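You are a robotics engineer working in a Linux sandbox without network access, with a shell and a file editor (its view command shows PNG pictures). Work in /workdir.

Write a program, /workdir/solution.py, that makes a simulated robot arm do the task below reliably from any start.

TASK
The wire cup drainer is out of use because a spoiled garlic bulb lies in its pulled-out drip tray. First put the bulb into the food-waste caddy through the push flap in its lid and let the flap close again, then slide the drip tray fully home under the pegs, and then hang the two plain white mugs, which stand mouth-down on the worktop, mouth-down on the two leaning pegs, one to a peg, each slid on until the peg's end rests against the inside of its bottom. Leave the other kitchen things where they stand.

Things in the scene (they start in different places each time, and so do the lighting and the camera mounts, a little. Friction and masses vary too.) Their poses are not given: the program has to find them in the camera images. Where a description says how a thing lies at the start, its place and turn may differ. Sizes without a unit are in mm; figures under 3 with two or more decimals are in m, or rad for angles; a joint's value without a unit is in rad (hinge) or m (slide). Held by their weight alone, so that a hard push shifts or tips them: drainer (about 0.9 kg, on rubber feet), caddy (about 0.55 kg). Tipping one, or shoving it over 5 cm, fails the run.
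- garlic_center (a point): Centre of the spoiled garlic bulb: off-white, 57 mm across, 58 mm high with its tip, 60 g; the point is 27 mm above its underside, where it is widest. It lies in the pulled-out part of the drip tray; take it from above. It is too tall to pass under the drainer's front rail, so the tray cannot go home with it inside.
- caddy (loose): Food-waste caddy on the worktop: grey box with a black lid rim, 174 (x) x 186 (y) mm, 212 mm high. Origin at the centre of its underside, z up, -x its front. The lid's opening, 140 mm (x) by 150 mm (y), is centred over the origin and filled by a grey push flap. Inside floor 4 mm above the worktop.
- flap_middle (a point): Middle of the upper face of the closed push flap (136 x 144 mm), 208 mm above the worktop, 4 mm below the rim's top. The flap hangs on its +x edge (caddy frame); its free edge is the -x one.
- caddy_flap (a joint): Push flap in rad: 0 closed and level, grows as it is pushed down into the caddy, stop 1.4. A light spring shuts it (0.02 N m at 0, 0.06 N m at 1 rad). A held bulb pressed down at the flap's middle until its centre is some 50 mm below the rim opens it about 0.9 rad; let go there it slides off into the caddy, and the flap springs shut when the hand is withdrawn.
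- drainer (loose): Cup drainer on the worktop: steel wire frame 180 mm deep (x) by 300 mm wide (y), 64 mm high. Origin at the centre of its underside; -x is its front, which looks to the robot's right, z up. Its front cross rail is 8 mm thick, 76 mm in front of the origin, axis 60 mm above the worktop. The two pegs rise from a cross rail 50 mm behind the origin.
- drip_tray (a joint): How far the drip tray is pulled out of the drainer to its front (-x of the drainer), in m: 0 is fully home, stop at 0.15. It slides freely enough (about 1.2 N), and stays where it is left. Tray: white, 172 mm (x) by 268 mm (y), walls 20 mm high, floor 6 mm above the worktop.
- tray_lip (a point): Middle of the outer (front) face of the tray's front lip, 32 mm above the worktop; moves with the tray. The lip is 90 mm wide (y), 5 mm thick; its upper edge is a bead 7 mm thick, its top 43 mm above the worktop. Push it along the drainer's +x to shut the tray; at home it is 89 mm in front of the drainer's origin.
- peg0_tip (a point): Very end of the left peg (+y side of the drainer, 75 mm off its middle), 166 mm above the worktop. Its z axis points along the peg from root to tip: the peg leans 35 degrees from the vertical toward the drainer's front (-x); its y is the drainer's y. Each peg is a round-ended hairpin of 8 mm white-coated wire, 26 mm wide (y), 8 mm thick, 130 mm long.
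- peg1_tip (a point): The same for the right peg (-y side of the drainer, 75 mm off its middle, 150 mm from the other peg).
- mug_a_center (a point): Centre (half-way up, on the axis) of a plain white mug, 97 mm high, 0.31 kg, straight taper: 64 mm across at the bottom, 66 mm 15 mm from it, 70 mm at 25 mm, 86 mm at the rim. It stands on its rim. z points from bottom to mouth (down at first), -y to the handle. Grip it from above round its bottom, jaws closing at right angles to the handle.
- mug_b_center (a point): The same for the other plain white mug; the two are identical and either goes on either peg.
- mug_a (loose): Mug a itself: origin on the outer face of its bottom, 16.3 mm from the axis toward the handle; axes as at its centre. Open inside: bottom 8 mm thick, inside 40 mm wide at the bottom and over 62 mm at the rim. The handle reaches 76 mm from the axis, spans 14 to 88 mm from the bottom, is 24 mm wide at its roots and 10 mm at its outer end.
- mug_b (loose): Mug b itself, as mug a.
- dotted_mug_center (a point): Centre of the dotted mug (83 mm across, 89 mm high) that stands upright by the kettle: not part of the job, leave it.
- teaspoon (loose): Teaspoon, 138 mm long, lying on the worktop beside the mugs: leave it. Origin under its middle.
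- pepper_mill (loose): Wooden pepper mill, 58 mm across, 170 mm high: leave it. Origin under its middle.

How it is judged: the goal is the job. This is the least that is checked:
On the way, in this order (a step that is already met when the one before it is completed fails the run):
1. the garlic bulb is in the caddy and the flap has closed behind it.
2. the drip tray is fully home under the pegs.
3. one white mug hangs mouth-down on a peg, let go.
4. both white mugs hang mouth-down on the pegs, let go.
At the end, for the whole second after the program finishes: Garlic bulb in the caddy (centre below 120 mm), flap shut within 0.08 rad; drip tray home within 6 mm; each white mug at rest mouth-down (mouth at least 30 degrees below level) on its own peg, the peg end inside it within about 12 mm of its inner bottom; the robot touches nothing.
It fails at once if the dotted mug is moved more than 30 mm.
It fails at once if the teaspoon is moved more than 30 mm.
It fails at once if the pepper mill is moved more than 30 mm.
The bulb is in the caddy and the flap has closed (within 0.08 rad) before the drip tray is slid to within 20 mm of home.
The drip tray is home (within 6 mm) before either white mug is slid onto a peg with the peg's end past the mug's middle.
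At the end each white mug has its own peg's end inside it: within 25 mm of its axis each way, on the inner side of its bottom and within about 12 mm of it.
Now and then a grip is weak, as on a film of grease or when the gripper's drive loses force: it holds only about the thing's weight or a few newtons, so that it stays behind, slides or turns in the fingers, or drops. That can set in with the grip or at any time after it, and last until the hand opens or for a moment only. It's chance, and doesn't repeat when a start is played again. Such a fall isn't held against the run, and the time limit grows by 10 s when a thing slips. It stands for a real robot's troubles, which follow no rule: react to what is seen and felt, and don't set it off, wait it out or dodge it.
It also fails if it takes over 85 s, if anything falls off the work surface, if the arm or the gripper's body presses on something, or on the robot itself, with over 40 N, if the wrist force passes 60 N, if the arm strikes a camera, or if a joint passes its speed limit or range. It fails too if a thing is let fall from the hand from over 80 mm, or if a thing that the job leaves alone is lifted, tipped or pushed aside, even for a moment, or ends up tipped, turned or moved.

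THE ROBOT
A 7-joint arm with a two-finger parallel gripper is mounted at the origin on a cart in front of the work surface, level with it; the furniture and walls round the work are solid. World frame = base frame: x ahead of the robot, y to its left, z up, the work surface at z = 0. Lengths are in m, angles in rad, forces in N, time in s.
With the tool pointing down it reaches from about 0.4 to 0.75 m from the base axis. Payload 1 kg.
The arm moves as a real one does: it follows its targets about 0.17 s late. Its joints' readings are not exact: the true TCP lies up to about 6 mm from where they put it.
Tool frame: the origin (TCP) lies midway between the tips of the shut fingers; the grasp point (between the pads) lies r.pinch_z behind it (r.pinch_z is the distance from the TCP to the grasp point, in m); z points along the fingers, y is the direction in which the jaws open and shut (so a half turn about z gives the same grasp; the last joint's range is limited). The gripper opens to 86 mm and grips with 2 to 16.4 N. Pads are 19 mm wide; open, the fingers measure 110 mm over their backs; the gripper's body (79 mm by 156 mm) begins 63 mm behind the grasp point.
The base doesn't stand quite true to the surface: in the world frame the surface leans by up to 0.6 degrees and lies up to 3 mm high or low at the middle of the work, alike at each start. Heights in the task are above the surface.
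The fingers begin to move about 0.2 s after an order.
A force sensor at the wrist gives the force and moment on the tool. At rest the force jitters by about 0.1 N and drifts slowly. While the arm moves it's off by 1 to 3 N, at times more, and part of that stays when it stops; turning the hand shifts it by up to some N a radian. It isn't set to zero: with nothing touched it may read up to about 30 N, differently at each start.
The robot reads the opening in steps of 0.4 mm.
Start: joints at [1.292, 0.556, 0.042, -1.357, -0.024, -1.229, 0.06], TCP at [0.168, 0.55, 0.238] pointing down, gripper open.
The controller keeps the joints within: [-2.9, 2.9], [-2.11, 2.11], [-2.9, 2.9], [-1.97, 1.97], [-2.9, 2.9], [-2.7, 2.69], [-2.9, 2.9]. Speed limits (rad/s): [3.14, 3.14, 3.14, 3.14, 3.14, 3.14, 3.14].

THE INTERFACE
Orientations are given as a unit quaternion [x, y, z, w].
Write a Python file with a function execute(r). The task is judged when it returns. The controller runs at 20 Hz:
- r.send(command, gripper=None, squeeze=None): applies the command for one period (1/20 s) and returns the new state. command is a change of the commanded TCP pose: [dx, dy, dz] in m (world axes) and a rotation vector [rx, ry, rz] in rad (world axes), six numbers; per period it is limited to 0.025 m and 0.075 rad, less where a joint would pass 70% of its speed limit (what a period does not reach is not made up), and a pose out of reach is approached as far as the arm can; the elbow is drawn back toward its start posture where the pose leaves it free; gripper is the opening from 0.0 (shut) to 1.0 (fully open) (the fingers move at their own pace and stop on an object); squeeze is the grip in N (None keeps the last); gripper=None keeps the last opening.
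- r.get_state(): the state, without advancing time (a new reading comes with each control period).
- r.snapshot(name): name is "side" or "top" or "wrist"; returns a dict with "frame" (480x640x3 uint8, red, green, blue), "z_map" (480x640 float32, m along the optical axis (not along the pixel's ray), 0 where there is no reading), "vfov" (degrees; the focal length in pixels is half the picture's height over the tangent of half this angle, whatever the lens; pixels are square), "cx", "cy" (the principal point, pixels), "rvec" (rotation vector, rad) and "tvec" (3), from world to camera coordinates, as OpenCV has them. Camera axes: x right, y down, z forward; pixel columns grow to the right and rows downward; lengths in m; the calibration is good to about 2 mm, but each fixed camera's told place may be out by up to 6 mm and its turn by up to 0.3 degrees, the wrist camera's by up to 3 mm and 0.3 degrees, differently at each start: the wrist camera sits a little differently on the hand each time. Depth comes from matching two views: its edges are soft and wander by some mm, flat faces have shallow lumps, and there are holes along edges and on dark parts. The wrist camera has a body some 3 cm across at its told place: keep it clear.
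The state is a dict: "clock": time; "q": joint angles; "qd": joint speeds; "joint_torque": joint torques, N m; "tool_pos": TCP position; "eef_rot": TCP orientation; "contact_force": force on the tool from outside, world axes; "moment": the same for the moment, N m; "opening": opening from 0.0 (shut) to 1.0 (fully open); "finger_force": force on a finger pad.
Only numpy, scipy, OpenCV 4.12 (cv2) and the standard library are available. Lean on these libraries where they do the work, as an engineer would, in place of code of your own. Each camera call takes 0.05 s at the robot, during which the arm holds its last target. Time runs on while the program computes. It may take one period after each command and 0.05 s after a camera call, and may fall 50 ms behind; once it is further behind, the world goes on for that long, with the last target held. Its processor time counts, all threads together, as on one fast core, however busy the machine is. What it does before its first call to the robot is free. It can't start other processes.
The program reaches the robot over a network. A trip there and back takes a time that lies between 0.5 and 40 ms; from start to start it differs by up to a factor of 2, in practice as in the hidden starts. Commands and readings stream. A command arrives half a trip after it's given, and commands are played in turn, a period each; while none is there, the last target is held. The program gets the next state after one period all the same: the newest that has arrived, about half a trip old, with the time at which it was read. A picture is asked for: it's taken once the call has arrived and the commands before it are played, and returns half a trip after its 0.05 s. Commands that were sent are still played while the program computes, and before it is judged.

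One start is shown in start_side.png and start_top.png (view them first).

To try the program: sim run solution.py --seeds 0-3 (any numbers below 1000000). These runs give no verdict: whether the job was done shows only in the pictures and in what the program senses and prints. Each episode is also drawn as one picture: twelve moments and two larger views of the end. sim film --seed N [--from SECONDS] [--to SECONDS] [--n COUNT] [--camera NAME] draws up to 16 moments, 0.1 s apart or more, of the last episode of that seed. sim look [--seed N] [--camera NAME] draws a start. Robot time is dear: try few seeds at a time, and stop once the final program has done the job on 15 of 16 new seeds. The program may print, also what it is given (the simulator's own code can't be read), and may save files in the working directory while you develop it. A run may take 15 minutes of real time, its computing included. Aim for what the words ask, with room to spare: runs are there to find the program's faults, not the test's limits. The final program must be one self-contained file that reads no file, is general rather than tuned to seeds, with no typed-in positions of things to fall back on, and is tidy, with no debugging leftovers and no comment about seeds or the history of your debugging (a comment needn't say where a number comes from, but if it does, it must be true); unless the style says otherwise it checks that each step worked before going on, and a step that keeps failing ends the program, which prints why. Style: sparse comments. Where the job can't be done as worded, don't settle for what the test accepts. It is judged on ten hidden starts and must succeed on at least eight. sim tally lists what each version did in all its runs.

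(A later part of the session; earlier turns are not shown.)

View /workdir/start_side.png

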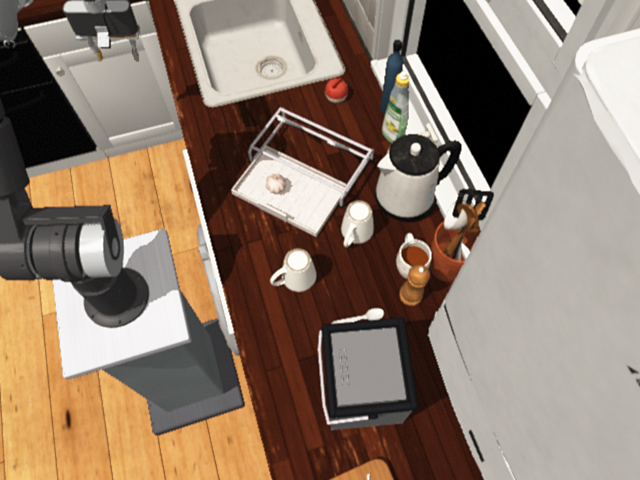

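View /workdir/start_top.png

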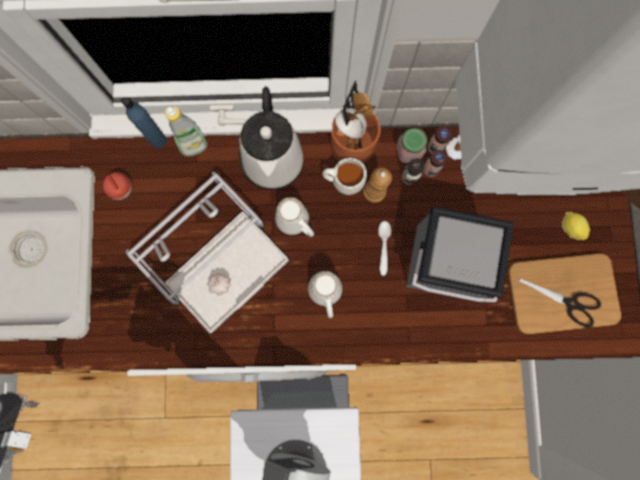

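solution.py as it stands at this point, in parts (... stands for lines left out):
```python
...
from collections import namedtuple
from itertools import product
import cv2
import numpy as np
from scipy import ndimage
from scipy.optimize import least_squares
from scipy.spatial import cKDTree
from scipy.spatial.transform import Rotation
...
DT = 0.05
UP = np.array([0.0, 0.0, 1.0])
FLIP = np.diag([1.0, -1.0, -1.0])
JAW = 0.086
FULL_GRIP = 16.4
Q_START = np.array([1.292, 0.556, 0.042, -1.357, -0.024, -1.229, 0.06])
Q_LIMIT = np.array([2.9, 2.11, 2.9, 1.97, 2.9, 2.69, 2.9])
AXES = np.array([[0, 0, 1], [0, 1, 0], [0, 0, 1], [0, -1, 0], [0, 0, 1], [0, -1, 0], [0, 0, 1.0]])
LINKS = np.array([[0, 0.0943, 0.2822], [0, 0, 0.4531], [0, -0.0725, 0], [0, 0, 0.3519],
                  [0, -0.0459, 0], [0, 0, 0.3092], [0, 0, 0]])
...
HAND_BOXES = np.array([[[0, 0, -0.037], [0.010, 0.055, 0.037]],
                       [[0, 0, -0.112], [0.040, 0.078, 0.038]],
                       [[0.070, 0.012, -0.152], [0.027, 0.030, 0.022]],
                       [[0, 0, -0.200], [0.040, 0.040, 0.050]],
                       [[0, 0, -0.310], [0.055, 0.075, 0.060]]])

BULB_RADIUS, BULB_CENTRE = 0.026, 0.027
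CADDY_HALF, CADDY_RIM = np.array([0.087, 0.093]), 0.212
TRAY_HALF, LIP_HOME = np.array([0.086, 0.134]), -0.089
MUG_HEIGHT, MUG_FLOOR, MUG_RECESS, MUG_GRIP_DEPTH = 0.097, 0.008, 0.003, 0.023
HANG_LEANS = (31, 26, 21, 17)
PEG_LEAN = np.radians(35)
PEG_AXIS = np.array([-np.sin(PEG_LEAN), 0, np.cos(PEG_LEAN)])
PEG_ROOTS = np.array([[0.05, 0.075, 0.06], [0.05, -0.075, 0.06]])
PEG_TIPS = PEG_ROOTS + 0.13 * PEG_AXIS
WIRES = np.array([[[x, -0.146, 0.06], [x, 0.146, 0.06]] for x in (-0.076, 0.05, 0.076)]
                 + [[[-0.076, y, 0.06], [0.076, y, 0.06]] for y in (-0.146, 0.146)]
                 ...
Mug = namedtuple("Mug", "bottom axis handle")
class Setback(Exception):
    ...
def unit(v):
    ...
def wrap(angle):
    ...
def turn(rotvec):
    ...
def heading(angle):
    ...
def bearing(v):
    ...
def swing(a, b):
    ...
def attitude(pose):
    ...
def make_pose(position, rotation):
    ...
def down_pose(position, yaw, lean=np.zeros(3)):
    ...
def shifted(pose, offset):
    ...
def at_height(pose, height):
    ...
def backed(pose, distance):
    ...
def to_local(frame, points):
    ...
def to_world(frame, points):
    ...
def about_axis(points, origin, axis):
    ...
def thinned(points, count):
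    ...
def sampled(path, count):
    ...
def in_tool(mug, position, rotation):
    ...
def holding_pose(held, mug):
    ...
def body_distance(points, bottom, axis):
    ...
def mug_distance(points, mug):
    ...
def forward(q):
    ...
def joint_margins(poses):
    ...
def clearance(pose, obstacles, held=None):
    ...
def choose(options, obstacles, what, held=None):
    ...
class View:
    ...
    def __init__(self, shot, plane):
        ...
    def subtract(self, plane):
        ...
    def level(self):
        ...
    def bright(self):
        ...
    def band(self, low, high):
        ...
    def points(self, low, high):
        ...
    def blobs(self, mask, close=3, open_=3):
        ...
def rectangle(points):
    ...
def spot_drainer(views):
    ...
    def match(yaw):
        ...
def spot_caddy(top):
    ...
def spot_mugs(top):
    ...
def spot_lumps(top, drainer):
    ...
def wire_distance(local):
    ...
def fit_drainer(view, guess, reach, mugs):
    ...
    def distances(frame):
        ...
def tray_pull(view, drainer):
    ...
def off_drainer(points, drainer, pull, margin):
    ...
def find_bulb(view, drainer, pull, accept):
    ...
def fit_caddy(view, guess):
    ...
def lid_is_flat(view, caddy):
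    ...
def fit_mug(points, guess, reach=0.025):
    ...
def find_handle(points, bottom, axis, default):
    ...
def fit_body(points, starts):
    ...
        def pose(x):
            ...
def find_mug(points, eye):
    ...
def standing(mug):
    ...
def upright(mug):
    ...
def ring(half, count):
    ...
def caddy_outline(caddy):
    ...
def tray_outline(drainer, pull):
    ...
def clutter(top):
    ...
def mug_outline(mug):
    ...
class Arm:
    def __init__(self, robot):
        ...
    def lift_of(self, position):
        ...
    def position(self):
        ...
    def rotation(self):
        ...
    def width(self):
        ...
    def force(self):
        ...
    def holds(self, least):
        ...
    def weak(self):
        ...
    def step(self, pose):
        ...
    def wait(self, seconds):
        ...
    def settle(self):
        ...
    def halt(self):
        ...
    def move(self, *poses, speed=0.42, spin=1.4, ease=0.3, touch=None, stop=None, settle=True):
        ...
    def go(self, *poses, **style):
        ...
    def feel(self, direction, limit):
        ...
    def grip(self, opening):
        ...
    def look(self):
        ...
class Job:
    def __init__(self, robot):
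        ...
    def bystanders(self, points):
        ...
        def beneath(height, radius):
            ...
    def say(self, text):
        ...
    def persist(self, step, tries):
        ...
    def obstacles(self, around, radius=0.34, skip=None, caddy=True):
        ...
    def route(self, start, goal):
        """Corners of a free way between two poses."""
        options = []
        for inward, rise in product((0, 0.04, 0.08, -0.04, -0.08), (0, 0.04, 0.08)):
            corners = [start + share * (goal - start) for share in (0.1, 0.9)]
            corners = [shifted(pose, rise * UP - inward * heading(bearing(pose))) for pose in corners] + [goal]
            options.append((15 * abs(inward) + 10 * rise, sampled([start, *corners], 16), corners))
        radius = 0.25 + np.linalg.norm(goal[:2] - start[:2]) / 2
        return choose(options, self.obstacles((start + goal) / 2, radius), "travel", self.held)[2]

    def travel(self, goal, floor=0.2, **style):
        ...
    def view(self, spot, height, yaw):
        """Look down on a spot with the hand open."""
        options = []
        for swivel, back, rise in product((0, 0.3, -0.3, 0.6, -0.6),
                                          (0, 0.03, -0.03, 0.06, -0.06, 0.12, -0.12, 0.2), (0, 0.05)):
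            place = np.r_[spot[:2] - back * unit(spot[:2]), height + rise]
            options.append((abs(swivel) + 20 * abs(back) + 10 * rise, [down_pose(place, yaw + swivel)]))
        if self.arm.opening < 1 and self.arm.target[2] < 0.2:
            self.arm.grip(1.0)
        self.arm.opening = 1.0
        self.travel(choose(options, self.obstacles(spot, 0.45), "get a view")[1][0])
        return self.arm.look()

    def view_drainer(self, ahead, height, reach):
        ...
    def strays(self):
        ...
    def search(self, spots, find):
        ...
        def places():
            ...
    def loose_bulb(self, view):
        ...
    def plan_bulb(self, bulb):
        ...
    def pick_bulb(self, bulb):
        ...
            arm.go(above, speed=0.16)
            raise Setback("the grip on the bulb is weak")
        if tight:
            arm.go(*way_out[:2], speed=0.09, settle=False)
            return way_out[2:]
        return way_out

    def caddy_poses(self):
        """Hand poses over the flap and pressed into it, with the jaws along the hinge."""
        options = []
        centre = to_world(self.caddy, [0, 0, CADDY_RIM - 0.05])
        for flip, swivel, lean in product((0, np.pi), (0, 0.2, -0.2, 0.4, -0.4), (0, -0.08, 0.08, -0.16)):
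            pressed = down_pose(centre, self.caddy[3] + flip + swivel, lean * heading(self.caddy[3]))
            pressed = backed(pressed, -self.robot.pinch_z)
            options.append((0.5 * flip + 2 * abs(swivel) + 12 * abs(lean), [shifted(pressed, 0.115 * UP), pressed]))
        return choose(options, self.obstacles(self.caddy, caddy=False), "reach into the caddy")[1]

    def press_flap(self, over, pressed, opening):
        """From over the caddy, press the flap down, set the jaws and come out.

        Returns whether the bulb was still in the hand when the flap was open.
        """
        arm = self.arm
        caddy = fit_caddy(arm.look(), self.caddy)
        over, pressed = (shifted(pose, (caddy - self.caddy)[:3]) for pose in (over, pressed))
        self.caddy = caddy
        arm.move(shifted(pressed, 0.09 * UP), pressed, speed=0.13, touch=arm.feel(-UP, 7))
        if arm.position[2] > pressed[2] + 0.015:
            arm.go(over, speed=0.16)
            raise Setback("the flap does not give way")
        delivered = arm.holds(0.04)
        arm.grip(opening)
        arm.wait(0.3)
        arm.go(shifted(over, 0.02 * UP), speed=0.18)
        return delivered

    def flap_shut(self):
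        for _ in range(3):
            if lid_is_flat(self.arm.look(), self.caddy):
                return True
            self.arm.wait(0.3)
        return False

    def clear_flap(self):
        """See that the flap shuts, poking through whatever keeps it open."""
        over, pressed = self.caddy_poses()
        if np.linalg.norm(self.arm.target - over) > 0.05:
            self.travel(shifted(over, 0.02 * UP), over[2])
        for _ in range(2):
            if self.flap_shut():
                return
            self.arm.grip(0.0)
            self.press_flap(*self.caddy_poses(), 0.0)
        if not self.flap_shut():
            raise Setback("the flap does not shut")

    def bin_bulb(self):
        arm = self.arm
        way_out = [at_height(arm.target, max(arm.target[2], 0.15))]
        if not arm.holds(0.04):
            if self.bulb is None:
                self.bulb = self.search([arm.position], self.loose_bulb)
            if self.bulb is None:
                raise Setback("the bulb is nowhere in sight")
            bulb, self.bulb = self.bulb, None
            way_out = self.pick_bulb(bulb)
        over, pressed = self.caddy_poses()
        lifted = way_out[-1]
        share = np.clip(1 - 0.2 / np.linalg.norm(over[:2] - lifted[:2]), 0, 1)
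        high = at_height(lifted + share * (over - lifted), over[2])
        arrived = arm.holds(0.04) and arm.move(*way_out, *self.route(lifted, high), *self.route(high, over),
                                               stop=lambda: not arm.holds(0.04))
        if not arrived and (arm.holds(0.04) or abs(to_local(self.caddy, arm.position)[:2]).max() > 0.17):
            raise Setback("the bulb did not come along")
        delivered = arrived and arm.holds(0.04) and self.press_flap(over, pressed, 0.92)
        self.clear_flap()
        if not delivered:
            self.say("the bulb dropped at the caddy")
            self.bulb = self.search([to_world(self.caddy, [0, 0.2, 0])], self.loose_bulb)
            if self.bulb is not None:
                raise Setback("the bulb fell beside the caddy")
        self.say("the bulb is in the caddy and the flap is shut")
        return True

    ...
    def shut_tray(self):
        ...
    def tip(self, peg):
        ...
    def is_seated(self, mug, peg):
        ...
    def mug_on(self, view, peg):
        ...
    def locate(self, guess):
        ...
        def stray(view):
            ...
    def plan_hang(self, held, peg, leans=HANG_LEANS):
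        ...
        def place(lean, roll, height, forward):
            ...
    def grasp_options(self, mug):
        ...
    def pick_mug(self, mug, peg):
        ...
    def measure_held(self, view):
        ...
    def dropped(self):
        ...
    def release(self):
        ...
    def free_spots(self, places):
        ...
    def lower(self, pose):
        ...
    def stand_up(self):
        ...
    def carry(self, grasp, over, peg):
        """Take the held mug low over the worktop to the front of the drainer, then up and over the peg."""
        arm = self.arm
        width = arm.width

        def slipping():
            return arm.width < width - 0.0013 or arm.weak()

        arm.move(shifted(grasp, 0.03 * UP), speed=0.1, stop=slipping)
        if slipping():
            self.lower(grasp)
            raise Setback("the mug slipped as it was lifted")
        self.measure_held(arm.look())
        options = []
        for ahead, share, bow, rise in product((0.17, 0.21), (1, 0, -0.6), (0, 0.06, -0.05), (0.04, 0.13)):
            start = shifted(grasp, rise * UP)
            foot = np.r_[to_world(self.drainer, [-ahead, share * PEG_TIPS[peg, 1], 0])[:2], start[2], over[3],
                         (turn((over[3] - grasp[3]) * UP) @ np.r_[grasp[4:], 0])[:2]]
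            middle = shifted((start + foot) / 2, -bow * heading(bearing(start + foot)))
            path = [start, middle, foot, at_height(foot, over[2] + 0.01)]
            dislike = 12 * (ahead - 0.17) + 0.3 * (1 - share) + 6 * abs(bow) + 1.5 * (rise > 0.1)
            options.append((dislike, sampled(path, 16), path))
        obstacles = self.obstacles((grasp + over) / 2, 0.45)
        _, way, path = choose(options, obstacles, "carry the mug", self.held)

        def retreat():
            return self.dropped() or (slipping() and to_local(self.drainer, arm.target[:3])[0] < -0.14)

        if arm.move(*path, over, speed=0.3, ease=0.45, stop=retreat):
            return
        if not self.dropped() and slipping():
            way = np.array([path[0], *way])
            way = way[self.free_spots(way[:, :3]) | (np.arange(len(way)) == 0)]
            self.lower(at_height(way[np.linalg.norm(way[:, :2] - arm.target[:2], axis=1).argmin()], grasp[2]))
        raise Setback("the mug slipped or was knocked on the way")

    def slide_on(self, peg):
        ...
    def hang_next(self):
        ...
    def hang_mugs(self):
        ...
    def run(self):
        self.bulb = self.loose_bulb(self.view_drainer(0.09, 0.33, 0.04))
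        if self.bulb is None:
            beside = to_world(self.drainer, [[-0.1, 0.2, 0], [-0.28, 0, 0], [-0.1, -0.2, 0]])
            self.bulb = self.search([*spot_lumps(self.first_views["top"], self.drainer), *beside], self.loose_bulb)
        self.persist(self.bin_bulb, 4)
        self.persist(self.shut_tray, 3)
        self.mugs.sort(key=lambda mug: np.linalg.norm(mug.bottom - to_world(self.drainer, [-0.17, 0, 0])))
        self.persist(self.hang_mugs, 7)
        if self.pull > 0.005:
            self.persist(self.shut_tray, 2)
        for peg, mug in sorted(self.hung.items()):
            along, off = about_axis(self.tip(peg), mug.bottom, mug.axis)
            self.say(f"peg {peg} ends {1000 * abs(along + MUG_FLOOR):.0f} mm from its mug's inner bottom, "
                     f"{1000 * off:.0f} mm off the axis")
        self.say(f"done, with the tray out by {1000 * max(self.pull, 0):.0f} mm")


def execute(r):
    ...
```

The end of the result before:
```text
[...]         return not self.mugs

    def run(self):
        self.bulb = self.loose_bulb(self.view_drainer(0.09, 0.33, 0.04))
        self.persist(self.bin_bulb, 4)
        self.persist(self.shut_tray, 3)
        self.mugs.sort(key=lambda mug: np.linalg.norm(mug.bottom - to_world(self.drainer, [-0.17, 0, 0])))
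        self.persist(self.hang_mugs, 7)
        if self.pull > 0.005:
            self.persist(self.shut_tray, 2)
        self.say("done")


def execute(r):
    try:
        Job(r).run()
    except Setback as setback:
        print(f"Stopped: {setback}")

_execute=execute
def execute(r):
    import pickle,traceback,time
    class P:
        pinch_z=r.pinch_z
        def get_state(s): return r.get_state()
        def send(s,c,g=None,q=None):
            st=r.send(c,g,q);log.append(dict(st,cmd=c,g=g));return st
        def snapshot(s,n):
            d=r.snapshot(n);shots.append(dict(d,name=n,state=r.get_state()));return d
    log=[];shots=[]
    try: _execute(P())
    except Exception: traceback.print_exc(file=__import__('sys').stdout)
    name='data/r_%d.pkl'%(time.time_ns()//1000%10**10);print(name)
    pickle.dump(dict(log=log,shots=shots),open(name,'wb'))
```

```bash
cd /workdir; rm -f dev.py; cp solution.py /tmp/v26.py; ls pics | tail -20
cat > mk.py <<'E'
import sys
def mk(name, tag, subs=(), src='/tmp/v26.py'):
    s=open(src).read()
    s=s.replace("        self.persist(self.shut_tray, 3)\n","        return\n")
    s=s.replace("        delivered = arm.holds(0.04)\n","        delivered = arm.holds(0.04)\n        print('pinch',self.robot.pinch_z,'w',round(arm.width,4),'tcp',np.round(to_local(self.caddy,arm.position),4),'rel',np.round(pressed[3:]-[self.caddy[3],0,0],2),'F',np.round(arm.force,1))\n")
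    for a,b in subs:
        assert a in s,a
        s=s.replace(a,b)
    open(name,'w').write(s+f"\nTAG = {tag!r}\n")
E
for s in 600 601 602 603; do python3 -c "
from mk import mk; mk('b$s.py','$s')"; sim run b$s.py --seeds $s; done; sim tally | tail -5
```

```text
look_98.png
part_0_100.png
part_10_609.png
part_11_608.png
part_12_610.png
part_13_611.png
part_14_612.png
part_15_614.png
part_16_613.png
part_17_615.png
part_18_608.png
part_1_501.png
part_2_603.png
part_3_602.png
part_4_600.png
part_5_601.png
part_6_605.png
part_7_604.png
part_8_606.png
part_9_607.png
seed 600: ran (16.64 s, 0.3 s of it while the program computed)
  peaks (forces smoothed over 0.04 s; joint_speed as a share of its limit): {'wrist_N': 2.08, 'joint_speed': 0.43}
  printed:
    pinch 0.0115 w 0.0581 tcp [-0.0002 -0.0002  0.1499] rel [-3.14  0.   -0.  ] F [-0.1  0.2  0.2]
     15.3 s  the bulb is in the caddy and the flap is shut
seed 600 drawn, picture: /workdir/pics/film_114_600.png
1 run
seed 601: ran (13.97 s, 0.41 s of it while the program computed)
  peaks (forces smoothed over 0.04 s; joint_speed as a share of its limit): {'wrist_N': 2.29, 'joint_speed': 0.5}
  printed:
    pinch 0.0115 w 0.0556 tcp [ 1.000e-04 -1.000e-04  1.517e-01] rel [ 0.  0. -0.] F [0.1 1.1 0.6]
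     12.6 s  the bulb is in the caddy and the flap is shut
seed 601 drawn, picture: /workdir/pics/film_115_601.png
1 run
seed 602: ran (13.61 s, 0.39 s of it while the program computed)
  peaks (forces smoothed over 0.04 s; joint_speed as a share of its limit): {'wrist_N': 2.09, 'joint_speed': 0.4}
  printed:
    pinch 0.0115 w 0.0567 tcp [ 1.000e-04 -2.000e-04  1.517e-01] rel [ 0.2  0.  -0. ] F [-0.6 -0.   0.3]
     12.2 s  the bulb is in the caddy and the flap is shut
seed 602 drawn, picture: /workdir/pics/film_116_602.png
1 run
seed 603: ran (14.47 s, 0.32 s of it while the program computed)
  peaks (forces smoothed over 0.04 s; joint_speed as a share of its limit): {'wrist_N': 5.21, 'joint_speed': 0.53}
  printed:
    pinch 0.0115 w 0.0545 tcp [ 0.0002 -0.0003  0.1517] rel [-0.  0. -0.] F [-0.6 -0.1  0.4]
     13.1 s  the bulb is in the caddy and the flap is shut
seed 603 drawn, picture: /workdir/pics/film_117_603.png
1 run
version 26, solution.py as it stands: 16 runs, on seeds 600-615; peak wrist force 14 N, highest fall 91 mm, largest shift of a thing to be left alone 3 mm
version 27, b600.py: 1 runs, on seeds 600; peak wrist force 2 N, highest fall 73 mm, largest shift of a thing to be left alone 1 mm
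version 28, b601.py: 1 runs, on seeds 601; peak wrist force 2 N, highest fall 64 mm, largest shift of a thing to be left alone 0 mm
version 29, b602.py: 1 runs, on seeds 602; peak wrist force 2 N, highest fall 86 mm, largest shift of a thing to be left alone 1 mm
version 30, b603.py: 1 runs, on seeds 603; peak wrist force 5 N, highest fall 65 mm, largest shift of a thing to be left alone 1 mm
```

```bash
cd /workdir; sim film --seed 602 --from 9.9 --to 11.4 --n 16 --camera wrist; sim film --seed 601 --from 10.3 --to 11.8 --n 16 --camera wrist; sim film --help
```

```text
picture: /workdir/pics/part_19_602.png
picture: /workdir/pics/part_20_601.png
usage: sim film [-h] [--seed SEED] [--from START] [--to STOP] [--n N]
                [--camera CAMERA]

options:
  -h, --help       show this help message and exit
  --seed SEED
  --from START
  --to STOP
  --n N
  --camera CAMERA
```

View /workdir/pics/part_19_602.png

View /workdir/pics/part_20_601.png

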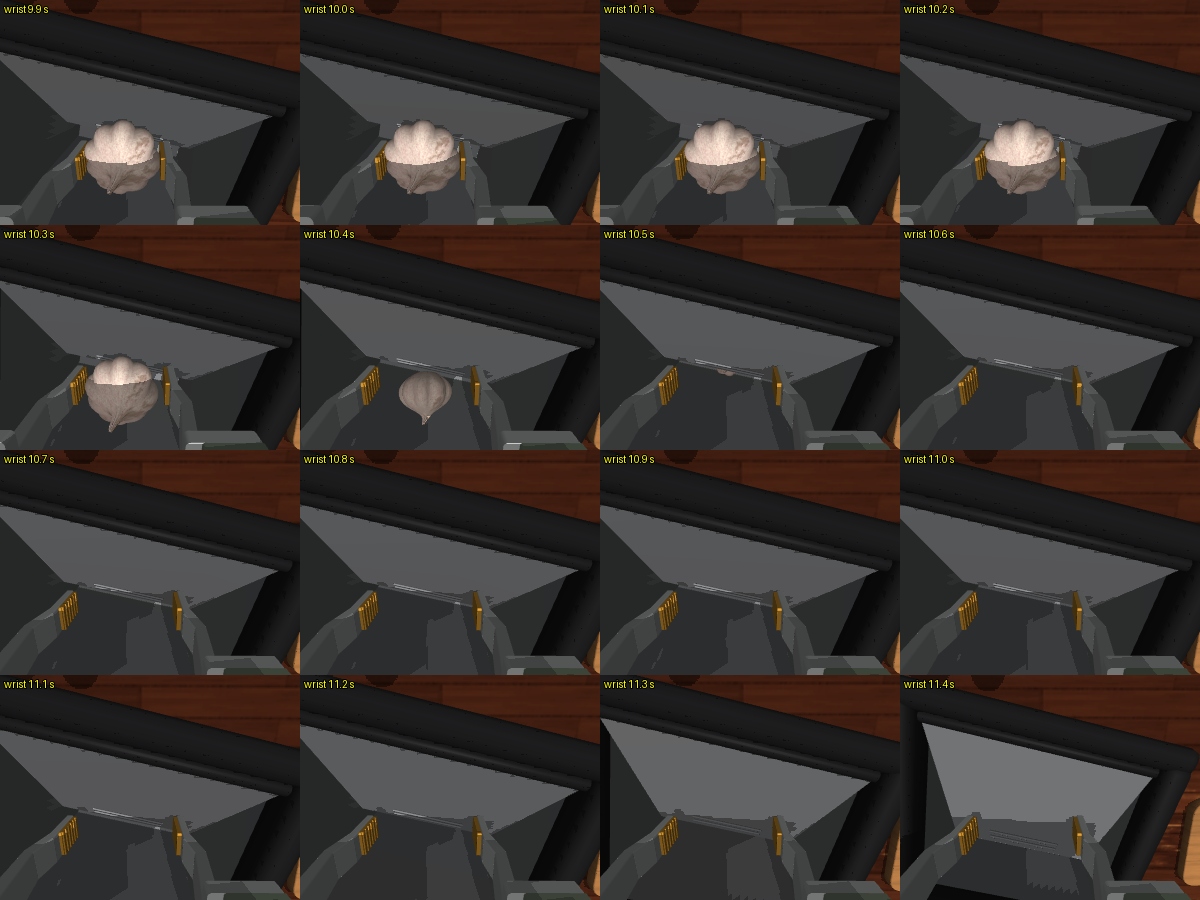

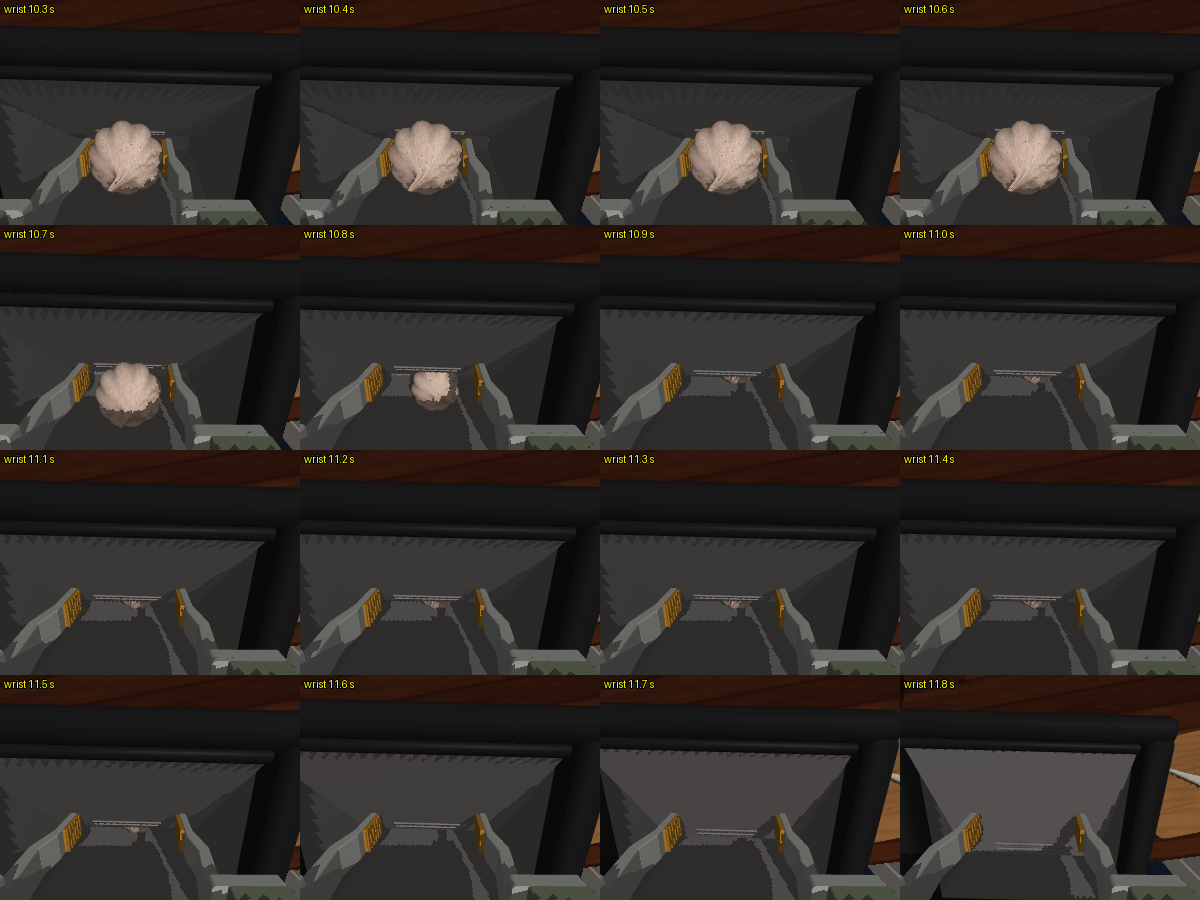

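```bash
cd /workdir; python3 -c "
from mk import mk
o='[0, 0, CADDY_RIM - 0.05]'
mk('cA.py','A',[(o,'[0.02, 0, CADDY_RIM - 0.055]')])
mk('cB.py','B',[(o,'[-0.025, 0, CADDY_RIM - 0.055]')])
"; for v in A B; do sim run c$v.py --seeds 602 | grep -v drawn; done; sim tally | tail -2
```

```text
seed 602: ran (14.58 s, 0.47 s of it while the program computed)
  peaks (forces smoothed over 0.04 s; joint_speed as a share of its limit): {'wrist_N': 2.22, 'joint_speed': 0.4}
  printed:
    pinch 0.0115 w 0.0563 tcp [2.110e-02 1.000e-04 1.467e-01] rel [ 0.2  -0.02 -0.08] F [-1.2  0.   0.3]
     13.2 s  the bulb is in the caddy and the flap is shut
1 run
seed 602: ran (13.87 s, 0.36 s of it while the program computed)
  peaks (forces smoothed over 0.04 s; joint_speed as a share of its limit): {'wrist_N': 2.1, 'joint_speed': 0.4}
  printed:
    pinch 0.0115 w 0.0567 tcp [-2.480e-02 -1.000e-04  1.468e-01] rel [ 0.  0. -0.] F [-0.4  0.2  0.4]
     12.5 s  the bulb is in the caddy and the flap is shut
1 run
version 31, cA.py: 1 runs, on seeds 602; peak wrist force 2 N, highest fall 72 mm, largest shift of a thing to be left alone 1 mm
version 32, cB.py: 1 runs, on seeds 602; peak wrist force 2 N, highest fall 52 mm, largest shift of a thing to be left alone 1 mm
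```

```bash
cd /workdir; sim film --seed 602 --from 10.2 --to 11.7 --n 16 --camera wrist; for s in 600 604 605 606; do python3 -c "
from mk import mk
mk('d$s.py','B$s',[('[0, 0, CADDY_RIM - 0.05]','[-0.025, 0, CADDY_RIM - 0.054]')])"; sim run d$s.py --seeds $s | grep -v -e drawn -e '1 run' -e printed; done; sim tally | tail -4
```

```text
picture: /workdir/pics/part_21_602.png
seed 600: ran (17.65 s, 0.31 s of it while the program computed)
  peaks (forces smoothed over 0.04 s; joint_speed as a share of its limit): {'wrist_N': 2.12, 'joint_speed': 0.44}
    pinch 0.0115 w 0.0581 tcp [-0.024  -0.0002  0.1477] rel [ 0.   -0.01 -0.08] F [-0.1  1.2  0.3]
     16.3 s  the bulb is in the caddy and the flap is shut
seed 604: ran (15.05 s, 0.29 s of it while the program computed)
  peaks (forces smoothed over 0.04 s; joint_speed as a share of its limit): {'wrist_N': 2.04, 'joint_speed': 0.53}
    pinch 0.0115 w 0.0567 tcp [-2.480e-02 -1.000e-04  1.477e-01] rel [ 0.  0. -0.] F [0.4 0.7 0.4]
     13.7 s  the bulb is in the caddy and the flap is shut
seed 605: ran (14.77 s, 0.28 s of it while the program computed)
  peaks (forces smoothed over 0.04 s; joint_speed as a share of its limit): {'wrist_N': 2.25, 'joint_speed': 0.45}
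    pinch 0.0115 w 0.0552 tcp [-2.580e-02  1.000e-04  1.439e-01] rel [-0.  0. -0.] F [-0.1  0.1  0.3]
     13.4 s  the bulb is in the caddy and the flap is shut
seed 606: ran (17.21 s, 0.33 s of it while the program computed)
  peaks (forces smoothed over 0.04 s; joint_speed as a share of its limit): {'wrist_N': 4.88, 'joint_speed': 0.52}
    pinch 0.0115 w 0.0538 tcp [-0.0248 -0.0006  0.1477] rel [-0.  0. -0.] F [-0.4 -0.3  0.5]
     15.8 s  the bulb is in the caddy and the flap is shut
version 33, d600.py: 1 runs, on seeds 600; peak wrist force 2 N, highest fall 65 mm, largest shift of a thing to be left alone 1 mm
version 34, d604.py: 1 runs, on seeds 604; peak wrist force 2 N, highest fall 60 mm, largest shift of a thing to be left alone 1 mm
version 35, d605.py: 1 runs, on seeds 605; peak wrist force 2 N, highest fall 49 mm, largest shift of a thing to be left alone 1 mm
version 36, d606.py: 1 runs, on seeds 606; peak wrist force 5 N, highest fall 64 mm, largest shift of a thing to be left alone 1 mm
```

View /workdir/pics/part_21_602.png

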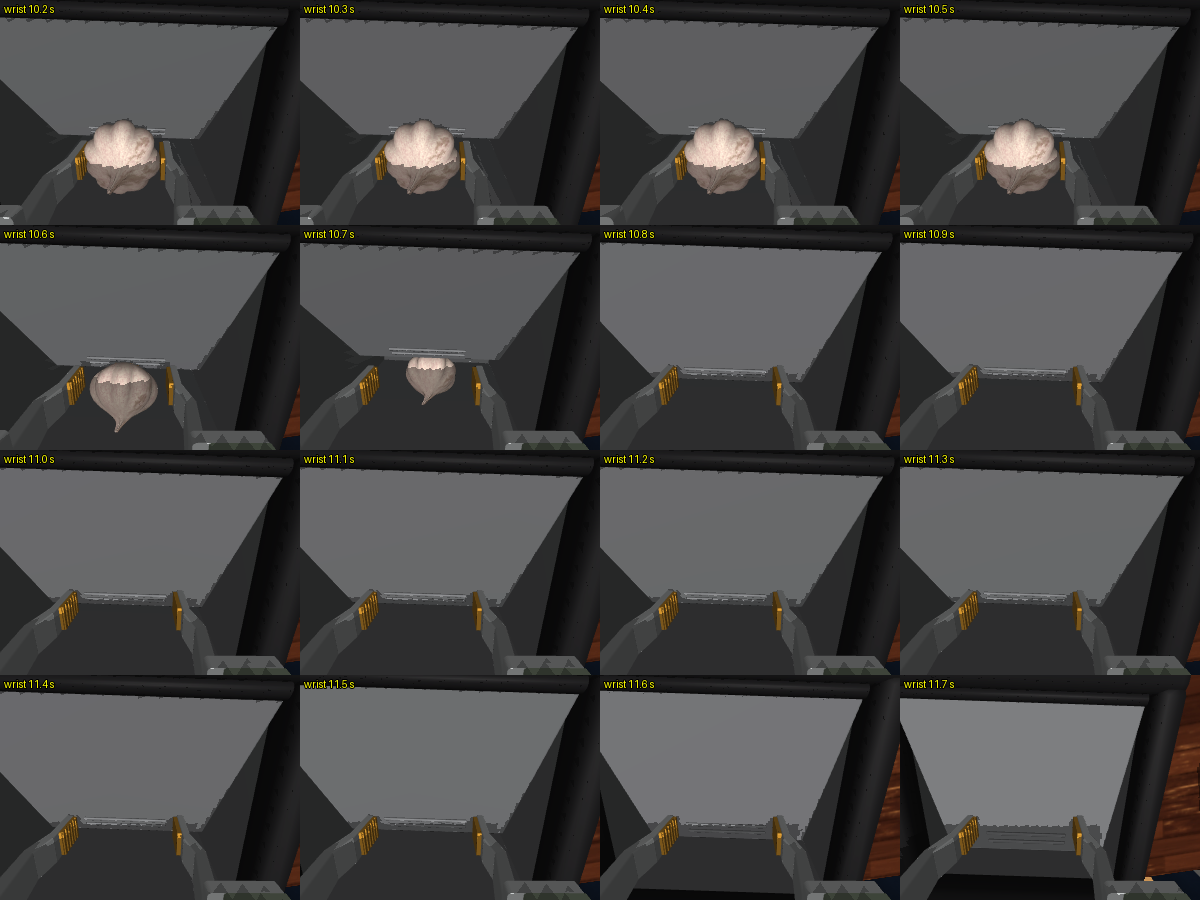

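```bash
cd /workdir; for s in 600 604 606; do python3 -c "
from mk import mk
mk('e$s.py','E$s',[('[0, 0, CADDY_RIM - 0.05]','[-0.04, 0, CADDY_RIM - 0.054]'),('[shifted(pressed, 0.115 * UP), pressed]','[shifted(pressed, 0.119 * UP+0.025*heading(self.caddy[3])), pressed]'),('arm.move(shifted(pressed, 0.09 * UP), pressed,','arm.move(shifted(over, -0.025 * UP), shifted(over, -0.09*UP), pressed,')])"; sim run e$s.py --seeds $s | grep -v -e drawn -e '1 run' -e printed; done; sim tally | tail -3
```

```text
seed 600: ran (16.79 s, 0.3 s of it while the program computed)
  peaks (forces smoothed over 0.04 s; joint_speed as a share of its limit): {'wrist_N': 2.08, 'joint_speed': 0.43}
    pinch 0.0115 w 0.0581 tcp [-3.990e-02 -1.000e-04  1.467e-01] rel [-3.14  0.   -0.  ] F [0.6 0.2 0.3]
     15.4 s  the bulb is in the caddy and the flap is shut
seed 604: ran (16.26 s, 0.3 s of it while the program computed)
  peaks (forces smoothed over 0.04 s; joint_speed as a share of its limit): {'wrist_N': 2.07, 'joint_speed': 0.54}
    pinch 0.0115 w 0.0567 tcp [-0.0387 -0.0002  0.1452] rel [ 0.   -0.03 -0.08] F [0.6 0.2 0.1]
     14.9 s  the bulb is in the caddy and the flap is shut
seed 606: ran (17.41 s, 0.38 s of it while the program computed)
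  peaks (forces smoothed over 0.04 s; joint_speed as a share of its limit): {'wrist_N': 4.87, 'joint_speed': 0.52}
    pinch 0.0115 w 0.057 tcp [-0.0394 -0.0011  0.1469] rel [ 0.  0. -0.] F [-0.4 -0.6  0.1]
     16.0 s  the bulb is in the caddy and the flap is shut
version 37, e600.py: 1 runs, on seeds 600; peak wrist force 2 N, highest fall 50 mm, largest shift of a thing to be left alone 1 mm
version 38, e604.py: 1 runs, on seeds 604; peak wrist force 2 N, highest fall 30 mm, largest shift of a thing to be left alone 1 mm
version 39, e606.py: 1 runs, on seeds 606; peak wrist force 5 N, highest fall 54 mm, largest shift of a thing to be left alone 1 mm
```

```bash
cd /workdir; rm -f b60?.py c[AB].py d60?.py e60?.py; python3 - <<'E'
s=open('solution.py').read()
def sub(a,b):
    global s
    assert s.count(a)==1,a
    s=s.replace(a,b)
sub('''HANG_LEANS =''','''# Where the flap is pressed, along the caddy's x. Let go near the free edge, the bulb is braked
# between flap and front wall; a poke nearer the hinge opens the flap wide.
RELEASE_SPOT, POKE_SPOT = -0.036, 0.015
HANG_LEANS =''')
sub('''    def caddy_poses(self):
''','''    def caddy_poses(self, spot):
''')
sub('''        options = []
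        centre = to_world(self.caddy, [0, 0, CADDY_RIM - 0.05])
        for flip, swivel, lean in product((0, np.pi), (0, 0.2, -0.2, 0.4, -0.4), (0, -0.08, 0.08, -0.16)):
            pressed = down_pose(centre, self.caddy[3] + flip + swivel, lean * heading(self.caddy[3]))
            pressed = backed(pressed, -self.robot.pinch_z)
            options.append((0.5 * flip + 2 * abs(swivel) + 12 * abs(lean), [shifted(pressed, 0.115 * UP), pressed]))
''','''        options, inward = [], heading(self.caddy[3])
        for flip, swivel, lean in product((0, np.pi), (0, 0.2, -0.2, 0.4, -0.4), (0, -0.08, 0.08, -0.16)):
            centre = to_world(self.caddy, [spot, 0, CADDY_RIM - 0.054 + 0.04 * abs(lean)])
            pressed = backed(down_pose(centre, self.caddy[3] + flip + swivel, lean * inward), -self.robot.pinch_z)
            over = shifted(pressed, 0.119 * UP - 0.65 * spot * inward)
            options.append((0.5 * flip + 2 * abs(swivel) + 12 * abs(lean), [over, pressed]))
''')
sub('''arm.move(shifted(pressed, 0.09 * UP), pressed, speed=0.13, touch=arm.feel(-UP, 7))''',
'''arm.move(shifted(over, -0.025 * UP), shifted(over, -0.09 * UP), pressed, speed=0.13, touch=arm.feel(-UP, 7))''')
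sub('''        over, pressed = self.caddy_poses()
        if np.linalg.norm(self.arm.target - over) > 0.05:
''','''        over = self.caddy_poses(RELEASE_SPOT)[0]
        if np.linalg.norm((self.arm.target - over)[:3]) > 0.05:
''')
sub('''            self.arm.grip(0.0)
            self.press_flap(*self.caddy_poses(), 0.0)
''','''            over, pressed = self.caddy_poses(POKE_SPOT)
            self.arm.opening = 0.0
            self.travel(over, over[2])
            self.press_flap(over, pressed, 0.0)
''')
sub('''        over, pressed = self.caddy_poses()
        lifted''','''        over, pressed = self.caddy_poses(RELEASE_SPOT)
        lifted''')
sub('''        arm.move(shifted(grasp, 0.03 * UP), speed=0.1, stop=slipping)
        if slipping():
            self.lower(grasp)
''','''        # The mug is lifted a little away from anything that stands right beside it.
        obstacles = self.obstacles((grasp + over) / 2, 0.45)
        asides = [np.zeros(3)] + [0.012 * heading(a) for a in np.arange(8) * np.pi / 4]
        options = [(60 * np.linalg.norm(aside), [shifted(grasp, aside), shifted(grasp, aside + 0.03 * UP)])
                   for aside in asides]
        grasp, lifted = choose(options, obstacles, "lift the mug", self.held)[1]
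        arm.move(lifted, speed=0.1, stop=slipping)
        if slipping():
            self.lower(at_height(arm.target, grasp[2]))
''')
sub('''        obstacles = self.obstacles((grasp + over) / 2, 0.45)
        _, way, path''','''        _, way, path''')
open('solution.py','w').write(s)
t=s.replace('''        arm.move(lifted, speed=0.1''','''        print('aside',np.round(grasp[:3]-arm.target[:3],3),[round(clearance(o[1][0],obstacles,self.held),3) for o in options])
        arm.move(lifted, speed=0.1''')
open('t1.py','w').write(t)
E
awk 'length>120' solution.py; sim run t1.py --seeds 608; sim tally | tail -1
```

```text
seed 608: ran (51.87 s, 0.36 s of it while the program computed)
  peaks (forces smoothed over 0.04 s; joint_speed as a share of its limit): {'wrist_N': 6.74, 'joint_speed': 0.54}
  printed:
     13.3 s  the bulb is in the caddy and the flap is shut
     23.0 s  the tray is home
    aside [-0.012  0.     0.   ] [np.float64(0.018), np.float64(0.007), np.float64(0.006), np.float64(0.013), np.float64(0.022), np.float64(0.028), np.float64(0.027), np.float64(0.018), np.float64(0.01)]
     35.4 s  a mug hangs on peg 1
    aside [0. 0. 0.] [np.float64(0.042), np.float64(0.039), np.float64(0.048), np.float64(0.054), np.float64(0.054), np.float64(0.047), np.float64(0.038), np.float64(0.031), np.float64(0.032)]
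     48.2 s  a mug hangs on peg 0
     50.5 s  peg 0 ends 0 mm from its mug's inner bottom, 17 mm off the axis
     50.5 s  peg 1 ends 0 mm from its mug's inner bottom, 16 mm off the axis
     50.5 s  done, with the tray out by 1 mm
seed 608 drawn, picture: /workdir/pics/film_127_608.png
1 run
The program as it stands hasn't run.
```

```bash
cd /workdir; sim tally | tail -2; python3 - <<'E'
s=open('solution.py').read()
a=s.index("        # The mug is lifted a little away"); b=s.index("        if slipping():\n            self.lower(at_height")
s=s[:a]+'''        def room(aside):
            return min(clearance(shifted(grasp, aside), obstacles, self.held), 0.028) - 0.3 * np.linalg.norm(aside)

        # The mug is lifted a little away from anything that stands right beside it.
        obstacles = self.obstacles((grasp + over) / 2, 0.45)
        grasp = shifted(grasp, max([np.zeros(3)] + [0.012 * heading(a) for a in np.arange(8) * np.pi / 4], key=room))
        arm.move(shifted(grasp, 0.03 * UP), speed=0.1, stop=slipping)
'''+s[b:]
open('solution.py','w').write(s)
from mk import mk
mk('t2.py','poke',[("    def flap_shut(self):\n","    def flap_shut(self):\n        if not hasattr(self,'x'):\n            self.x=1\n            return False\n")],src='solution.py')
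E
awk 'length>120' solution.py; sim run t2.py --seeds 602; sim tally | tail -2
```

```text
version 40, t1.py: 1 runs, on seeds 608; peak wrist force 7 N, highest fall 57 mm, largest shift of a thing to be left alone 1 mm
The program as it stands hasn't run.
seed 602: ran (18.47 s, 0.38 s of it while the program computed)
  peaks (forces smoothed over 0.04 s; joint_speed as a share of its limit): {'wrist_N': 2.09, 'joint_speed': 0.4}
  printed:
    pinch 0.0115 w 0.0567 tcp [-0.0351  0.0005  0.146 ] rel [-0.  0. -0.] F [-0.3 -0.1  0.2]
    pinch 0.0115 w 0.0004 tcp [0.0157 0.0004 0.1506] rel [ 0.2  -0.02 -0.08] F [-0.3 -0.   1.8]
     17.1 s  the bulb is in the caddy and the flap is shut
seed 602 drawn, picture: /workdir/pics/film_128_602.png
1 run
version 41, t2.py: 1 runs, on seeds 602; peak wrist force 2 N, highest fall 51 mm, largest shift of a thing to be left alone 1 mm
The program as it stands hasn't run.
```

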